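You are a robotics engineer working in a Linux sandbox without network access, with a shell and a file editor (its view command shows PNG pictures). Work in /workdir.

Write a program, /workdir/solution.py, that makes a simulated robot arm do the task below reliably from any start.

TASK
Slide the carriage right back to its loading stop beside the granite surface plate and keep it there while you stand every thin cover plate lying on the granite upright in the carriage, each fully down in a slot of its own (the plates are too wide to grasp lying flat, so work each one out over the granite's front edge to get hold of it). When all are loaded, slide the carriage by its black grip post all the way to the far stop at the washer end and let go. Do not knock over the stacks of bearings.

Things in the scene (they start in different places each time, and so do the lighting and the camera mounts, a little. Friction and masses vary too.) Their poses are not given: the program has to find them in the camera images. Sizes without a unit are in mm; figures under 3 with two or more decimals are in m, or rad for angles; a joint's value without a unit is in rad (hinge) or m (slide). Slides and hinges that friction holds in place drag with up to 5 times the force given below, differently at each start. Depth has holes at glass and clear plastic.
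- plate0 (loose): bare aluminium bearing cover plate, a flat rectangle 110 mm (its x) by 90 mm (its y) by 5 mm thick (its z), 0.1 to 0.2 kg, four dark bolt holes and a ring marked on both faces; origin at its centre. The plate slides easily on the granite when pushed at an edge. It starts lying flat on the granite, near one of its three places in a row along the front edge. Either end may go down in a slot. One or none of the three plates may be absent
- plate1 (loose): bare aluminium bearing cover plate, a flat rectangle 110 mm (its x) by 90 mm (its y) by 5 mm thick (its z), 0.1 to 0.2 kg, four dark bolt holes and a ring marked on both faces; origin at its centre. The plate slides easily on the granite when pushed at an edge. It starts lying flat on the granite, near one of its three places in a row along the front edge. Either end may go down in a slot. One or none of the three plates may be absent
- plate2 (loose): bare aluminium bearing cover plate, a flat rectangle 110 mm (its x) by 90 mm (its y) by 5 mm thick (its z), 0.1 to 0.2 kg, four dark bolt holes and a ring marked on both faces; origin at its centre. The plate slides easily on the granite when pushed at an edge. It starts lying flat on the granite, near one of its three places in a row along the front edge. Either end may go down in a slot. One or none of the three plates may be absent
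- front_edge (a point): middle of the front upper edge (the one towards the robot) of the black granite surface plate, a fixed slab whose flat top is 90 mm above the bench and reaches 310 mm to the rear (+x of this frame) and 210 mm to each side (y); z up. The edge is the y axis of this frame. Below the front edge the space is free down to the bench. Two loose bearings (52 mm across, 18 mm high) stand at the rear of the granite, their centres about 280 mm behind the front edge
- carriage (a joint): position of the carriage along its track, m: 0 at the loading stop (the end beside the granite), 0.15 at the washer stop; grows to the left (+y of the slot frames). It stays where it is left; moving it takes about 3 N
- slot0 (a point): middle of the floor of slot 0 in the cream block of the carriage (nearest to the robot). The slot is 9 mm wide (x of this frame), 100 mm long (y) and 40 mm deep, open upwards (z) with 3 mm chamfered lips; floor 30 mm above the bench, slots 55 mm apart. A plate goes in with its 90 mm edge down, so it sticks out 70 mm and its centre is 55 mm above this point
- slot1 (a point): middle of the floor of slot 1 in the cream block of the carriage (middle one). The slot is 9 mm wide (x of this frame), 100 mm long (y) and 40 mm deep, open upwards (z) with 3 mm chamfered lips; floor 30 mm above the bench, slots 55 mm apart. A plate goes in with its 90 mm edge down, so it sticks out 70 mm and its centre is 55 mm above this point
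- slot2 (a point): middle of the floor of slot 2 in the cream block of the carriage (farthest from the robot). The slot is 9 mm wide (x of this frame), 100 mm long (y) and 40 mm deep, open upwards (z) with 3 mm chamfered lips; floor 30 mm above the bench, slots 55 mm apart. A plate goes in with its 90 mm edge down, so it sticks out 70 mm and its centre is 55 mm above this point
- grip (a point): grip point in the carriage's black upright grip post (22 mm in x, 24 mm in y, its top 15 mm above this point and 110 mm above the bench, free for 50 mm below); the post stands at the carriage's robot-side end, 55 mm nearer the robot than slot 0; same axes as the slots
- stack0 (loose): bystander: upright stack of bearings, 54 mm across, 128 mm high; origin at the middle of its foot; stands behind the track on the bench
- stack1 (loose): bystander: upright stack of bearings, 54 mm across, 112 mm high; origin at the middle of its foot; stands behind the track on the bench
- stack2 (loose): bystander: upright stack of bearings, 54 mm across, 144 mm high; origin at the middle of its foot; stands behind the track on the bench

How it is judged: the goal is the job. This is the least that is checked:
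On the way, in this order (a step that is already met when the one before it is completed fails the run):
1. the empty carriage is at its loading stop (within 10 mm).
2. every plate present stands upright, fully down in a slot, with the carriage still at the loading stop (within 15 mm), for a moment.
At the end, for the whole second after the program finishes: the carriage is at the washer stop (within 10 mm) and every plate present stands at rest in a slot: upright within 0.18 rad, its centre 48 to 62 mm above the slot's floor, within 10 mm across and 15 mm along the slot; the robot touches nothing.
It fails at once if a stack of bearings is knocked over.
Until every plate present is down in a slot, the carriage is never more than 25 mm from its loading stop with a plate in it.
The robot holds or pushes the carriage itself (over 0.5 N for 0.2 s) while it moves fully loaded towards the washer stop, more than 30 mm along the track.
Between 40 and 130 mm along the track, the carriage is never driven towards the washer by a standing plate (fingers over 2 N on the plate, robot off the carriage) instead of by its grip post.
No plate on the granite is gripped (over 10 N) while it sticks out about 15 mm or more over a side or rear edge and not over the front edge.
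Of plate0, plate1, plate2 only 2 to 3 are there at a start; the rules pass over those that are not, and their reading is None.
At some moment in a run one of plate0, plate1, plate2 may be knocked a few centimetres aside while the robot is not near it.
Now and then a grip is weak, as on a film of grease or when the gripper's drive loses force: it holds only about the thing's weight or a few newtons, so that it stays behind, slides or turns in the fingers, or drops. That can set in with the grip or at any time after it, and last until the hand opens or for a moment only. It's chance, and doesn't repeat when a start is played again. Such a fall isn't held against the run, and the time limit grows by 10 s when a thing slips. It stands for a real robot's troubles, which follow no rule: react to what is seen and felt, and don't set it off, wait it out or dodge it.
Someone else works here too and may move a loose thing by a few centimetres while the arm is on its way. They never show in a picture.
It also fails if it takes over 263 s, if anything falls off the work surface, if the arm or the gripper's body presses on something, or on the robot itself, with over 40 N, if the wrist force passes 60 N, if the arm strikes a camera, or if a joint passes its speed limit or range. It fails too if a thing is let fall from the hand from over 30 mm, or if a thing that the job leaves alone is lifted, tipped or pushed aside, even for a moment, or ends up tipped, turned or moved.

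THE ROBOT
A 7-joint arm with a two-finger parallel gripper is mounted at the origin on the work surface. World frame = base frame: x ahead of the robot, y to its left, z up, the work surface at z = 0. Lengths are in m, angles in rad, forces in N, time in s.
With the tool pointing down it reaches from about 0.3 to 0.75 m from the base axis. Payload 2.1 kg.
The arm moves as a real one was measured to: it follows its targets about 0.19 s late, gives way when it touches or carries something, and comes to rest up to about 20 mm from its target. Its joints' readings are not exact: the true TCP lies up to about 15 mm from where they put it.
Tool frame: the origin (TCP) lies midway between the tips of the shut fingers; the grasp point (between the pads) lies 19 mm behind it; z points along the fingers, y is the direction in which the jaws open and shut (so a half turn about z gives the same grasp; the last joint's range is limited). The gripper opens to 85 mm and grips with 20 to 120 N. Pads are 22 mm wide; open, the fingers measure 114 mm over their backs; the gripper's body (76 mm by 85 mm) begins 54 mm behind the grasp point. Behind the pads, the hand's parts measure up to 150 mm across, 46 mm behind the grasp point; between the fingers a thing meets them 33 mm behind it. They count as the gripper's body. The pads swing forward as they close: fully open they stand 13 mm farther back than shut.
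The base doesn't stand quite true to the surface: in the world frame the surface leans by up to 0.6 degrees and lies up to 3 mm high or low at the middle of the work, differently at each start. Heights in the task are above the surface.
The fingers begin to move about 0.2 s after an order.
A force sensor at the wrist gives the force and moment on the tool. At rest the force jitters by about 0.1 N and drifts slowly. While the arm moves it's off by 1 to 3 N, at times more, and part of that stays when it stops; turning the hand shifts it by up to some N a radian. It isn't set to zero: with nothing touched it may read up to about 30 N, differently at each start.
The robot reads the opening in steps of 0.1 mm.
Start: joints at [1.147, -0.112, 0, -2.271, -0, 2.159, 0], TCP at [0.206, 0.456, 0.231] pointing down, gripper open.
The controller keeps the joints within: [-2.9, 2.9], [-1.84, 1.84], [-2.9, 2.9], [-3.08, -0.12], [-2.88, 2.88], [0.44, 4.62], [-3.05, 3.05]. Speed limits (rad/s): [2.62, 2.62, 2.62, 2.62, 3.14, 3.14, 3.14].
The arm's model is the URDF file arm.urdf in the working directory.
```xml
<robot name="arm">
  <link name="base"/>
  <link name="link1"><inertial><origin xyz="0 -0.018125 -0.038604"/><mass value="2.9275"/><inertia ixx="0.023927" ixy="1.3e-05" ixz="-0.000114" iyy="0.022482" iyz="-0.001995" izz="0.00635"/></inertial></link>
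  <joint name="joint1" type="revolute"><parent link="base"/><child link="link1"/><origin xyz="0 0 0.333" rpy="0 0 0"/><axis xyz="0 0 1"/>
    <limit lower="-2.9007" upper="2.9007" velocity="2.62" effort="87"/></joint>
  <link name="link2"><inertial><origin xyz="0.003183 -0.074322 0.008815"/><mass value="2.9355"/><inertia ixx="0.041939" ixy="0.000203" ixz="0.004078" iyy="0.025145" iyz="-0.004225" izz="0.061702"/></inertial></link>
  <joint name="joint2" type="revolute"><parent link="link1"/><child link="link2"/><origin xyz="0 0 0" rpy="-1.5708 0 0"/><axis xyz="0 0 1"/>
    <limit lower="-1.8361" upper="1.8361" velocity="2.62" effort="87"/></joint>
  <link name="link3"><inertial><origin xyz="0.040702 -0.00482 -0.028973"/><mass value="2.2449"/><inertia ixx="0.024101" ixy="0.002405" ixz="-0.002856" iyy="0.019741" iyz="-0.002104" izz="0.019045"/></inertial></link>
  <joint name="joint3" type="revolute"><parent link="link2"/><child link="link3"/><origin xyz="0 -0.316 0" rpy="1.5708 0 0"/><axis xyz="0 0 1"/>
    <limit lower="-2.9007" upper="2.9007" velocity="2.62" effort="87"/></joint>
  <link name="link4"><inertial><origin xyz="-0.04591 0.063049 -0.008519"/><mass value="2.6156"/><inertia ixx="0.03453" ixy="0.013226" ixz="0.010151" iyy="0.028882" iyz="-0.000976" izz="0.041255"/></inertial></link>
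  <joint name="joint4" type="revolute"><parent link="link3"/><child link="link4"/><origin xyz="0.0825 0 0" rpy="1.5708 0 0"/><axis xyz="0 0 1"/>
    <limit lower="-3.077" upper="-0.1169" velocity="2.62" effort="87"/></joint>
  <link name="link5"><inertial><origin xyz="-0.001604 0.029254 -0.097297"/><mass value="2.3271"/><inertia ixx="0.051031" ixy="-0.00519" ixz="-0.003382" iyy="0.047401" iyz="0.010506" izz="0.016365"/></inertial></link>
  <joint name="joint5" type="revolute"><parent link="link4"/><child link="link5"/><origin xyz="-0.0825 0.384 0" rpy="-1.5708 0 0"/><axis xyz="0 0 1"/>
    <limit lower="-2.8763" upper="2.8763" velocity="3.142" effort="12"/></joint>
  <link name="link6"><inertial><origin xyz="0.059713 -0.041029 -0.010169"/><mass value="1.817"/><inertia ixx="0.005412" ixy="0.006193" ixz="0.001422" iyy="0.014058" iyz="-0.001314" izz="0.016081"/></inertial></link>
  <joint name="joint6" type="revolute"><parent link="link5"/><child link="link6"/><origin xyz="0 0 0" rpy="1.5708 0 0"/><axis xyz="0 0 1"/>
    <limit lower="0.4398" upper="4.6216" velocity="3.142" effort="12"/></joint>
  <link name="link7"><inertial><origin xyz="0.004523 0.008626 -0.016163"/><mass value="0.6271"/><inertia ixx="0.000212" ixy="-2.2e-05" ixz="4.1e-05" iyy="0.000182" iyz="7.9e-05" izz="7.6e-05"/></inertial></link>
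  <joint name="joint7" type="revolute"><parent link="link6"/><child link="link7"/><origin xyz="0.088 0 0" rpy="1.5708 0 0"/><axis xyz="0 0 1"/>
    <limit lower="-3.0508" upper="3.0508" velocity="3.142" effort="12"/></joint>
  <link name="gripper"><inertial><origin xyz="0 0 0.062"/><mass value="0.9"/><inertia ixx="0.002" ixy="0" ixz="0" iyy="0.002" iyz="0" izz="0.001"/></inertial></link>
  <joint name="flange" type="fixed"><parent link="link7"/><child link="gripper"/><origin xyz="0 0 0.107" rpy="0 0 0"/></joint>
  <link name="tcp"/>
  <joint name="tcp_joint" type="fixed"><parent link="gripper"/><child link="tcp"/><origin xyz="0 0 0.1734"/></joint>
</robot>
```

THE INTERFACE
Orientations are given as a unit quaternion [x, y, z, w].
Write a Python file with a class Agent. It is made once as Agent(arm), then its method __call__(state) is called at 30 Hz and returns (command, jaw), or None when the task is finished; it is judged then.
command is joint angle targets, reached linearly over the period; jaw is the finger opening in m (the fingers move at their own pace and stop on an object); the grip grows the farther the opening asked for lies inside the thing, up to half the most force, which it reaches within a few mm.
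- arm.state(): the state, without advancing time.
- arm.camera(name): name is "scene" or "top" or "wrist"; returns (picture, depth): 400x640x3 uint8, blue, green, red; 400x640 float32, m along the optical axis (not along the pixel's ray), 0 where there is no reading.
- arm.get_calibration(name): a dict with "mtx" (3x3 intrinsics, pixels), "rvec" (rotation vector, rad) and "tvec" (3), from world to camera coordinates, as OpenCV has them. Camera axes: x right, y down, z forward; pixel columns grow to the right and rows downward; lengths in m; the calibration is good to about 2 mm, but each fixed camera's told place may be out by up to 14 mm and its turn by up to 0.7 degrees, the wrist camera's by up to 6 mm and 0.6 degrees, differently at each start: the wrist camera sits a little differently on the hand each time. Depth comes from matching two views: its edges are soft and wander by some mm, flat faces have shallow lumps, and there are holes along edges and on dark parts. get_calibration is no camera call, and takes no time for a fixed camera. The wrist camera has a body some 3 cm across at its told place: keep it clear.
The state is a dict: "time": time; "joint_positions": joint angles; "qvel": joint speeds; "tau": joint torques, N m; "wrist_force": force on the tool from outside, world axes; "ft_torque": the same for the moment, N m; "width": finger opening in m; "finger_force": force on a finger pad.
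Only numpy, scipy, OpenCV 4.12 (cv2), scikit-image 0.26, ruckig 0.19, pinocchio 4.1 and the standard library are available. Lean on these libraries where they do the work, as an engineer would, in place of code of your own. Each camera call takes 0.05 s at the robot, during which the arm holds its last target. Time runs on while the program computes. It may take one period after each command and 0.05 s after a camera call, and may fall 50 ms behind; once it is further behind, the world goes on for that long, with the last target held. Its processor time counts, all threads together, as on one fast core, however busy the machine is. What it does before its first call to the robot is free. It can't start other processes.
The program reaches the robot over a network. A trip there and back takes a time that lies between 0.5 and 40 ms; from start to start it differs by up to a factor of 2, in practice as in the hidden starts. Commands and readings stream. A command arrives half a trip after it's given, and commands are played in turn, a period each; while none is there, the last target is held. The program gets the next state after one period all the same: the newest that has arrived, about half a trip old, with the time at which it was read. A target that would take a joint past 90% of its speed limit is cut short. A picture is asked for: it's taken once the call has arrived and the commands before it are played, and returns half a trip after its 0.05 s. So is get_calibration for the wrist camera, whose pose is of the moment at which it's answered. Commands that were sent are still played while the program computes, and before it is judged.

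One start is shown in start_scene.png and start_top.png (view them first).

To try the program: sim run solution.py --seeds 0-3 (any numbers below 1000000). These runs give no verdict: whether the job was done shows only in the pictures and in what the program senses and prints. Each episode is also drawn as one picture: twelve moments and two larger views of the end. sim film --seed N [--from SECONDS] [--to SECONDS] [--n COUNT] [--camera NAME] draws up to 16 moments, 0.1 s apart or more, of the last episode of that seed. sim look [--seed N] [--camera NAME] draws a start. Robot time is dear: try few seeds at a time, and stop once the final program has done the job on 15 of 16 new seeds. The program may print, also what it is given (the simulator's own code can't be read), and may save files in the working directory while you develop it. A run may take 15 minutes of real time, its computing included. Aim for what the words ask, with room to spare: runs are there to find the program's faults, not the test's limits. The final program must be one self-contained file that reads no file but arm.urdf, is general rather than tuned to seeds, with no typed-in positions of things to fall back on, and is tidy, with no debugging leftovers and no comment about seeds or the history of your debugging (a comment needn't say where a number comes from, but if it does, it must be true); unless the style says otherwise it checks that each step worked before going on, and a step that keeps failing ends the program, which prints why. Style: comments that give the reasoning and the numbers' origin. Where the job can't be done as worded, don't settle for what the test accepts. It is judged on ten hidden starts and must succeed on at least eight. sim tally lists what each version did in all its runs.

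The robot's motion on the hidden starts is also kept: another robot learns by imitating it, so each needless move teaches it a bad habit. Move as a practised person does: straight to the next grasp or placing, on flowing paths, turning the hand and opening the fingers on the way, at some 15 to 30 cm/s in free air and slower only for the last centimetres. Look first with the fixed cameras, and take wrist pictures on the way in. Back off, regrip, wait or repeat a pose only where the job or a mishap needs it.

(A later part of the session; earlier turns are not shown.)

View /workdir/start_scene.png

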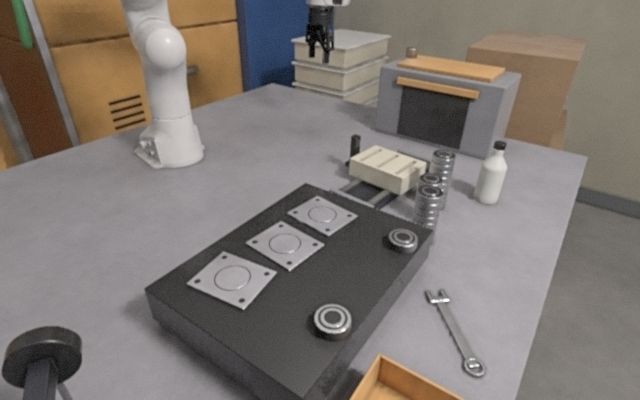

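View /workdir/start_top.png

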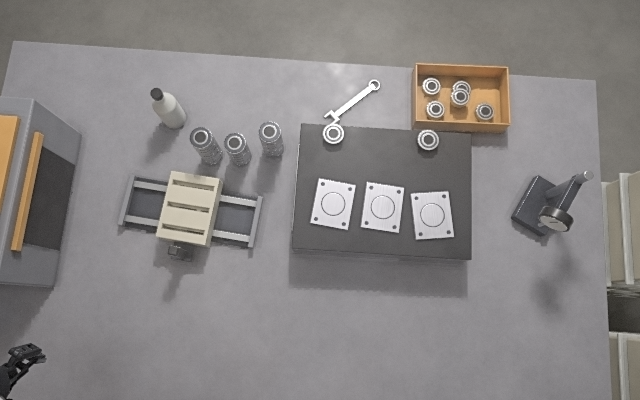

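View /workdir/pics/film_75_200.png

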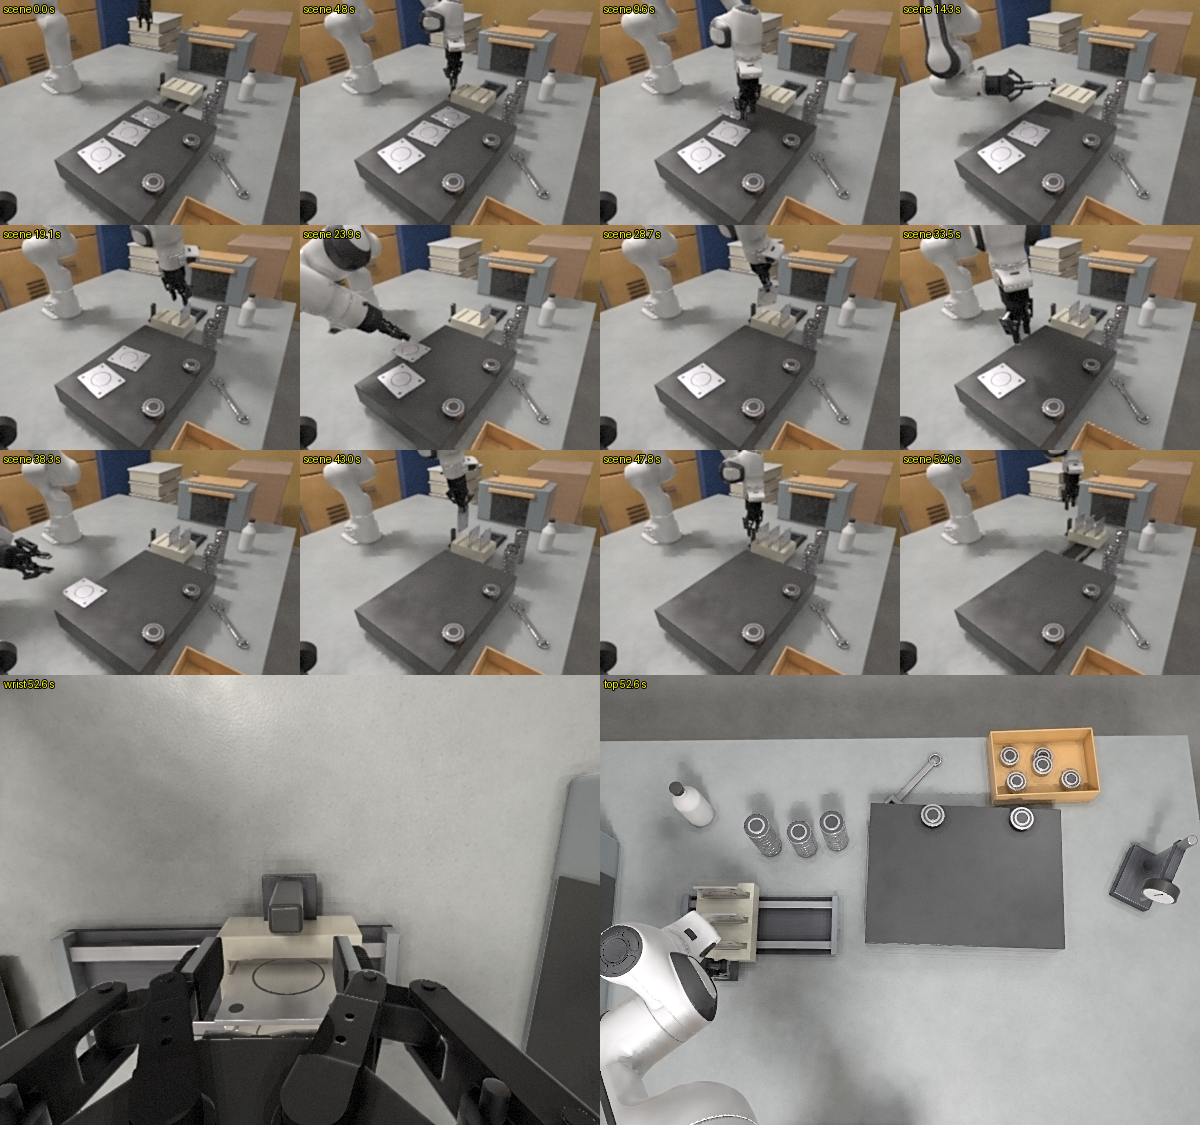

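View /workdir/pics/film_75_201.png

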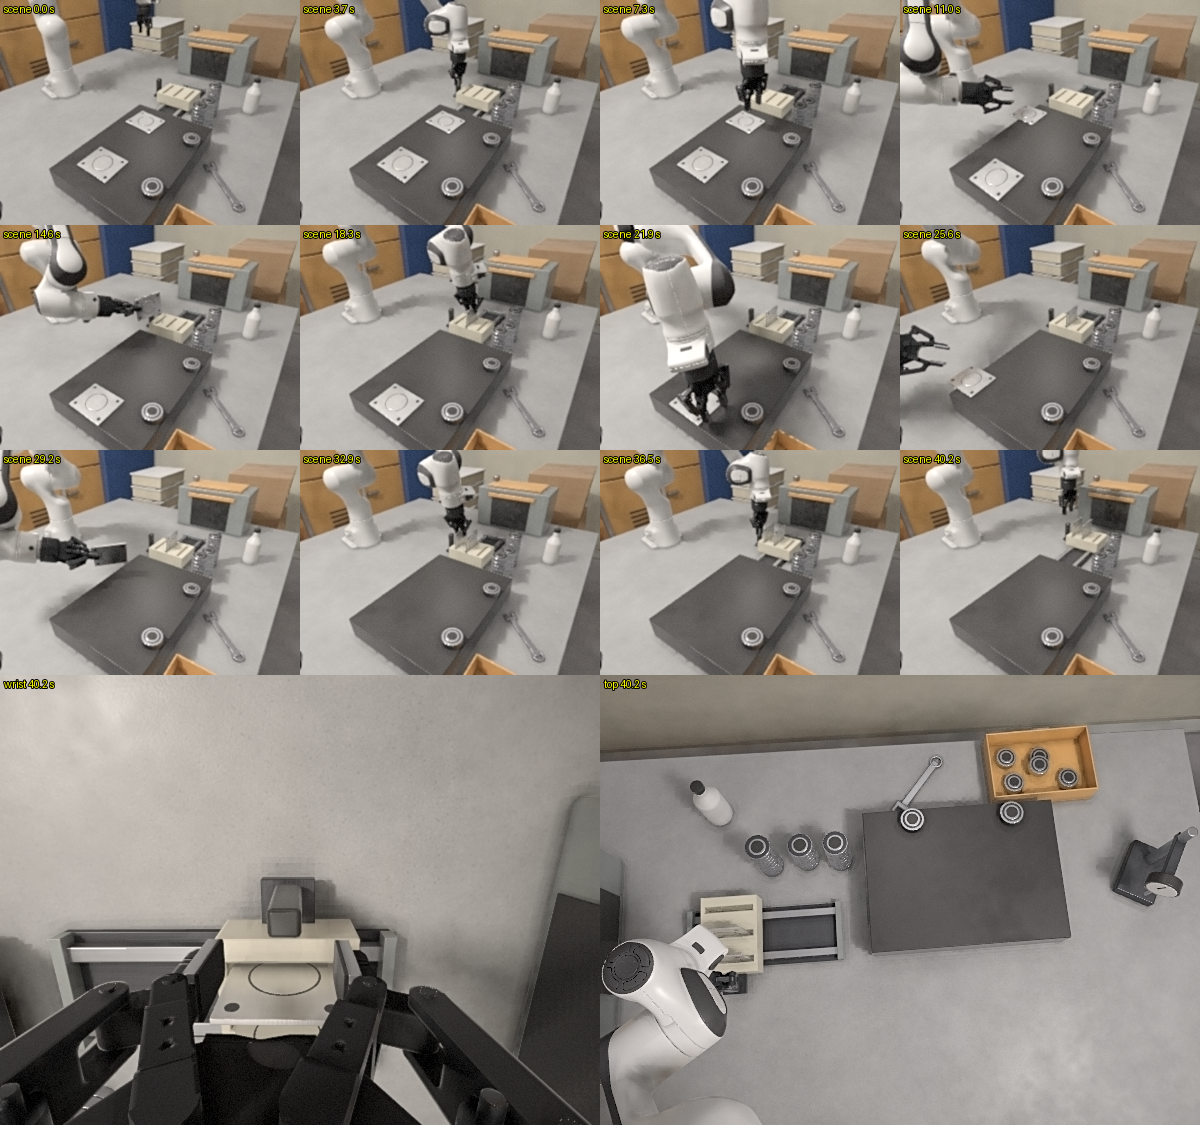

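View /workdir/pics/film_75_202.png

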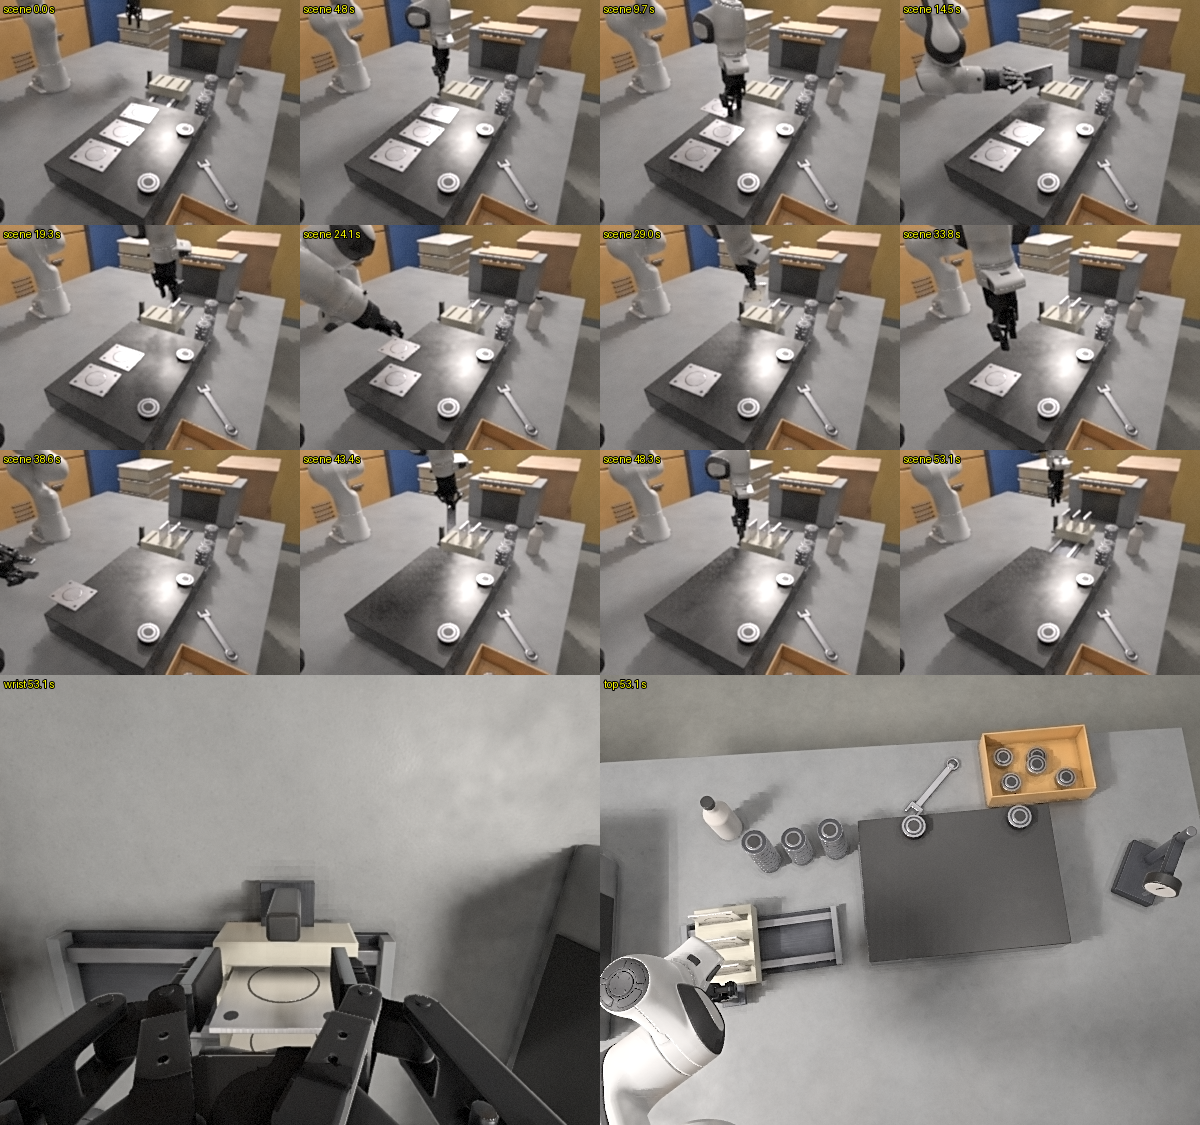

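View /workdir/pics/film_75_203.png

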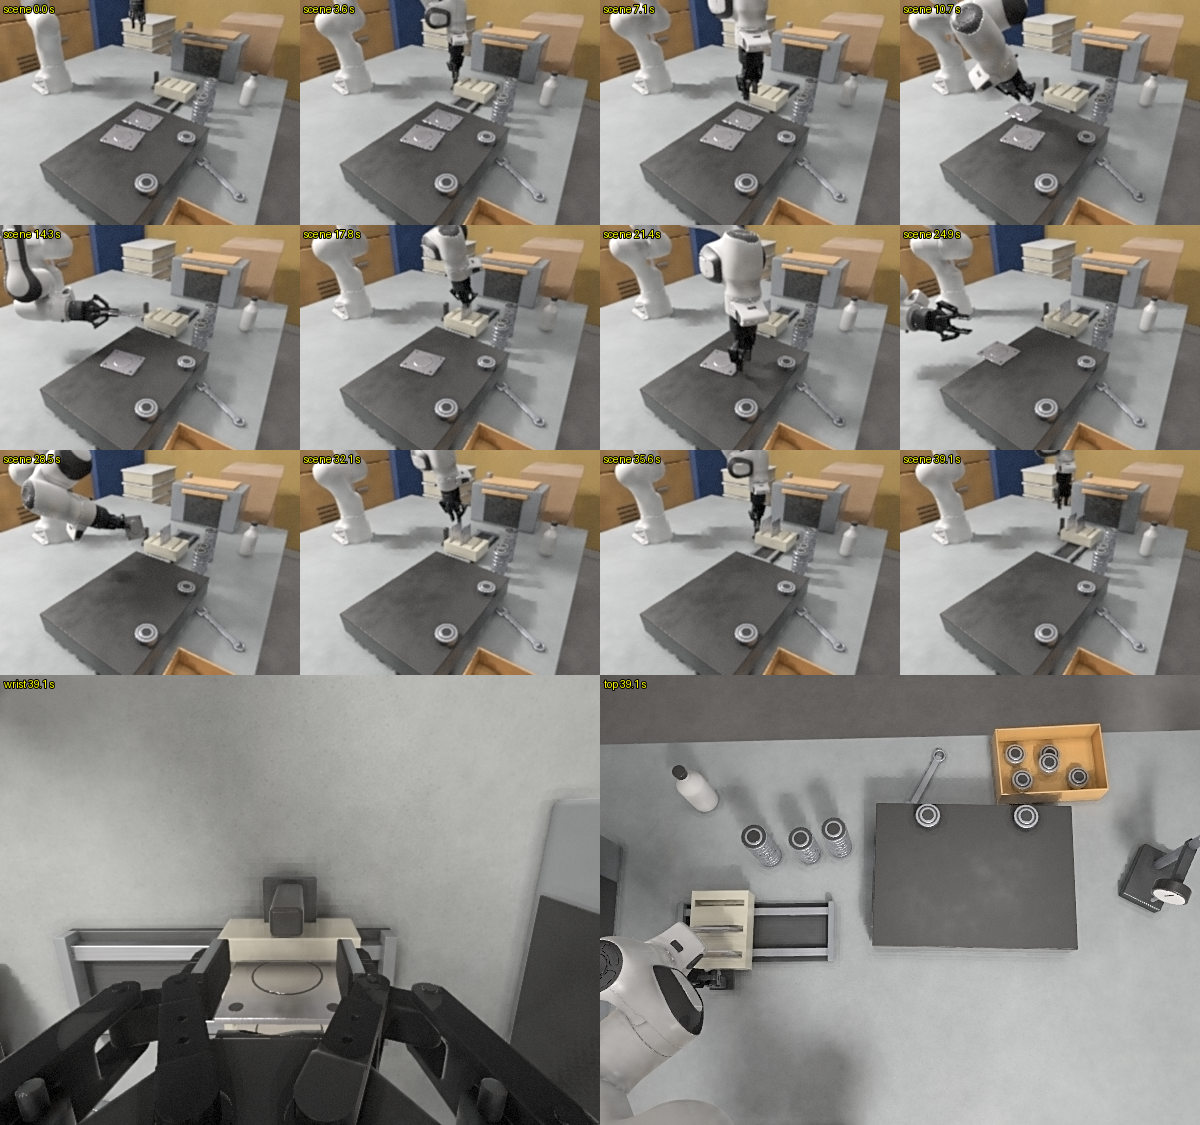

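```bash
cd /workdir && sim run solution.py --seeds 204-209
```

```text
seed 204: ran (54.54 s, 0.33 s of it while the program computed)
  peaks (forces smoothed over 0.04 s; joint_speed as a share of its limit): {'wrist_N': 14.47, 'joint_speed': 0.69}; upsets: ['plate0 knocked at 25.0 s']
  printed:
    53.2 s: done: 3 plates stand in the carriage at the washer stop
seed 205: ran (40.66 s, 0.33 s of it while the program computed)
  peaks (forces smoothed over 0.04 s; joint_speed as a share of its limit): {'wrist_N': 17.99, 'joint_speed': 0.7}; upsets: ['plate1 knocked at 12.6 s']
  printed:
    39.3 s: done: 2 plates stand in the carriage at the washer stop
seed 206: ran (39.29 s, 0.32 s of it while the program computed)
  peaks (forces smoothed over 0.04 s; joint_speed as a share of its limit): {'wrist_N': 20.29, 'joint_speed': 0.69}
  printed:
    38.0 s: done: 2 plates stand in the carriage at the washer stop
seed 207: ran (52.47 s, 0.38 s of it while the program computed)
  peaks (forces smoothed over 0.04 s; joint_speed as a share of its limit): {'wrist_N': 21.83, 'joint_speed': 0.69}
  printed:
    51.1 s: done: 3 plates stand in the carriage at the washer stop
seed 208: ran (52.69 s, 0.33 s of it while the program computed)
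  peaks (forces smoothed over 0.04 s; joint_speed as a share of its limit): {'wrist_N': 20.46, 'joint_speed': 0.7}; upsets: ['plate0 knocked at 32.6 s']
  printed:
    51.4 s: done: 3 plates stand in the carriage at the washer stop
seed 209: ran (53.12 s, 0.38 s of it while the program computed)
  peaks (forces smoothed over 0.04 s; joint_speed as a share of its limit): {'wrist_N': 19.7, 'joint_speed': 0.69}
  printed:
    51.8 s: done: 3 plates stand in the carriage at the washer stop
seed 204 drawn, picture: /workdir/pics/film_81_204.png
seed 205 drawn, picture: /workdir/pics/film_81_205.png
seed 206 drawn, picture: /workdir/pics/film_81_206.png
seed 207 drawn, picture: /workdir/pics/film_81_207.png
seed 208 drawn, picture: /workdir/pics/film_81_208.png
seed 209 drawn, picture: /workdir/pics/film_81_209.png
6 run
```

View /workdir/pics/film_81_204.png

View /workdir/pics/film_81_205.png

View /workdir/pics/film_81_206.png

View /workdir/pics/film_81_207.png

View /workdir/pics/film_81_208.png

View /workdir/pics/film_81_209.png

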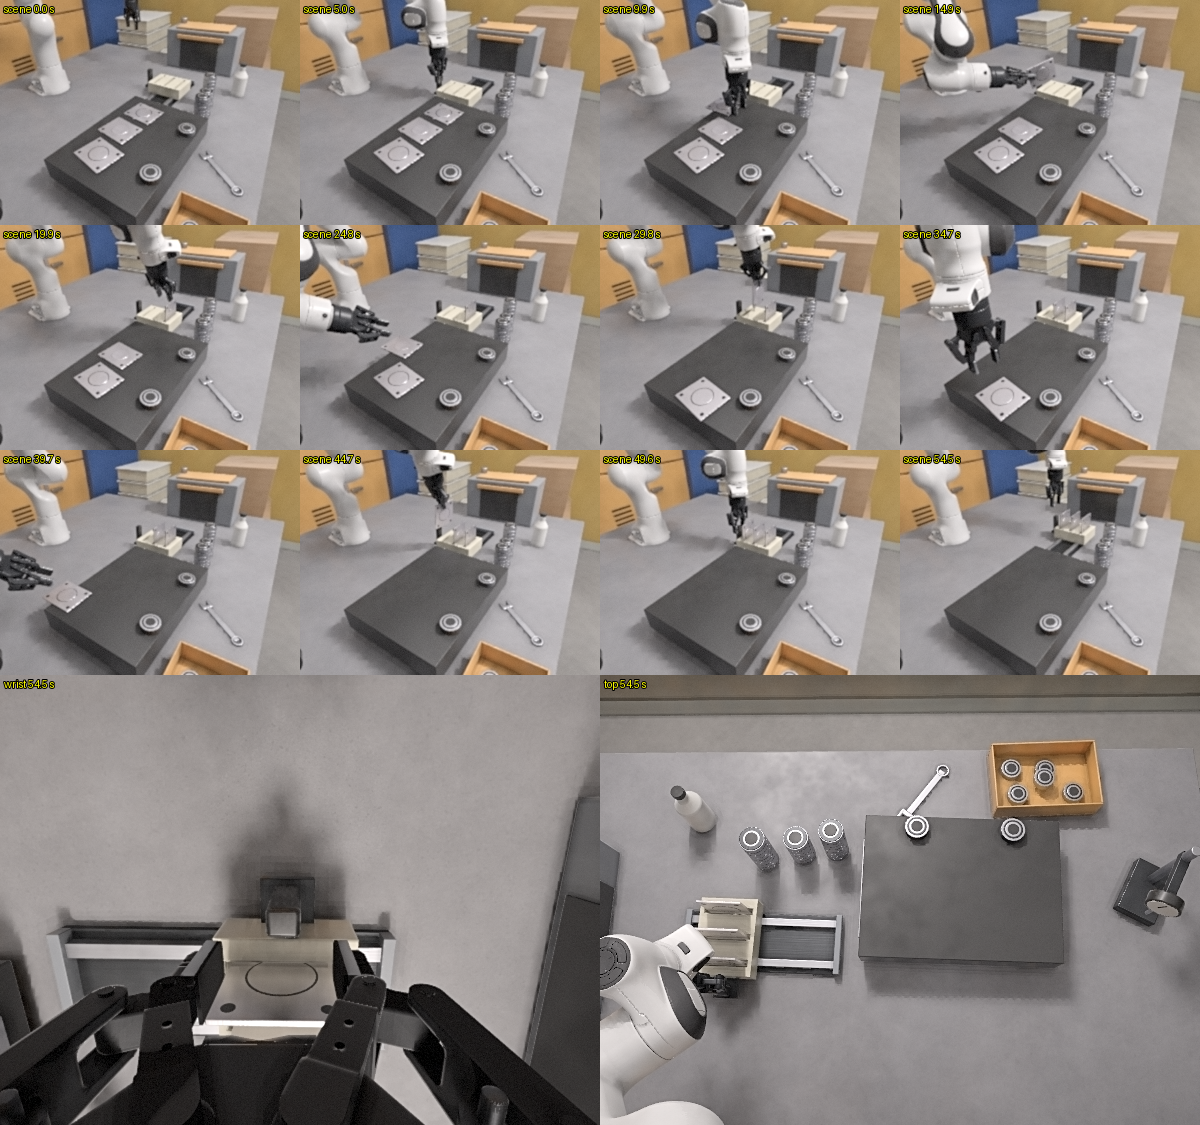

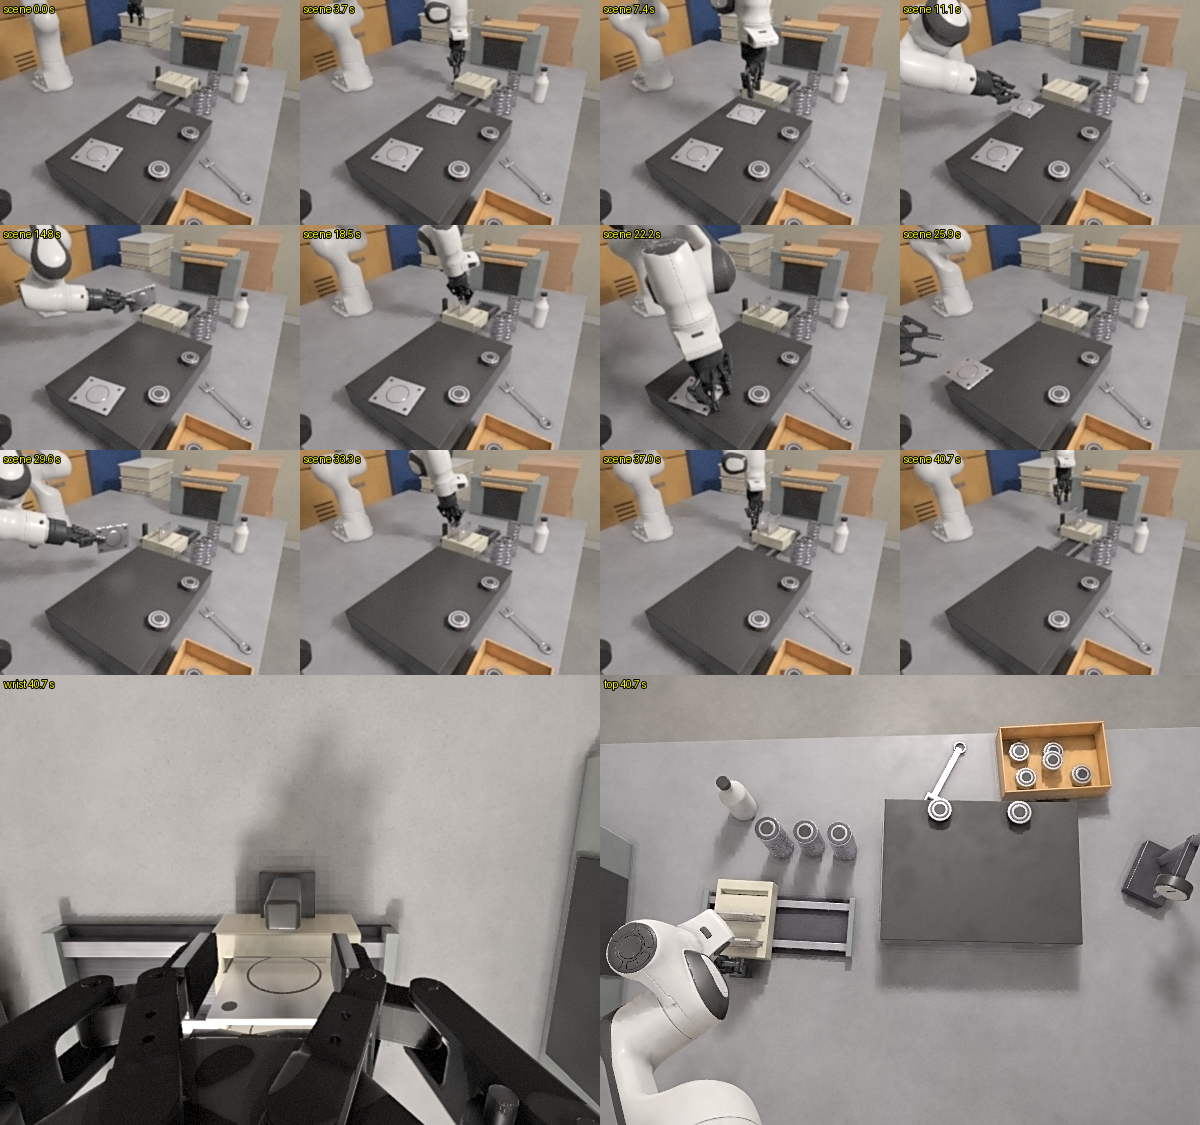

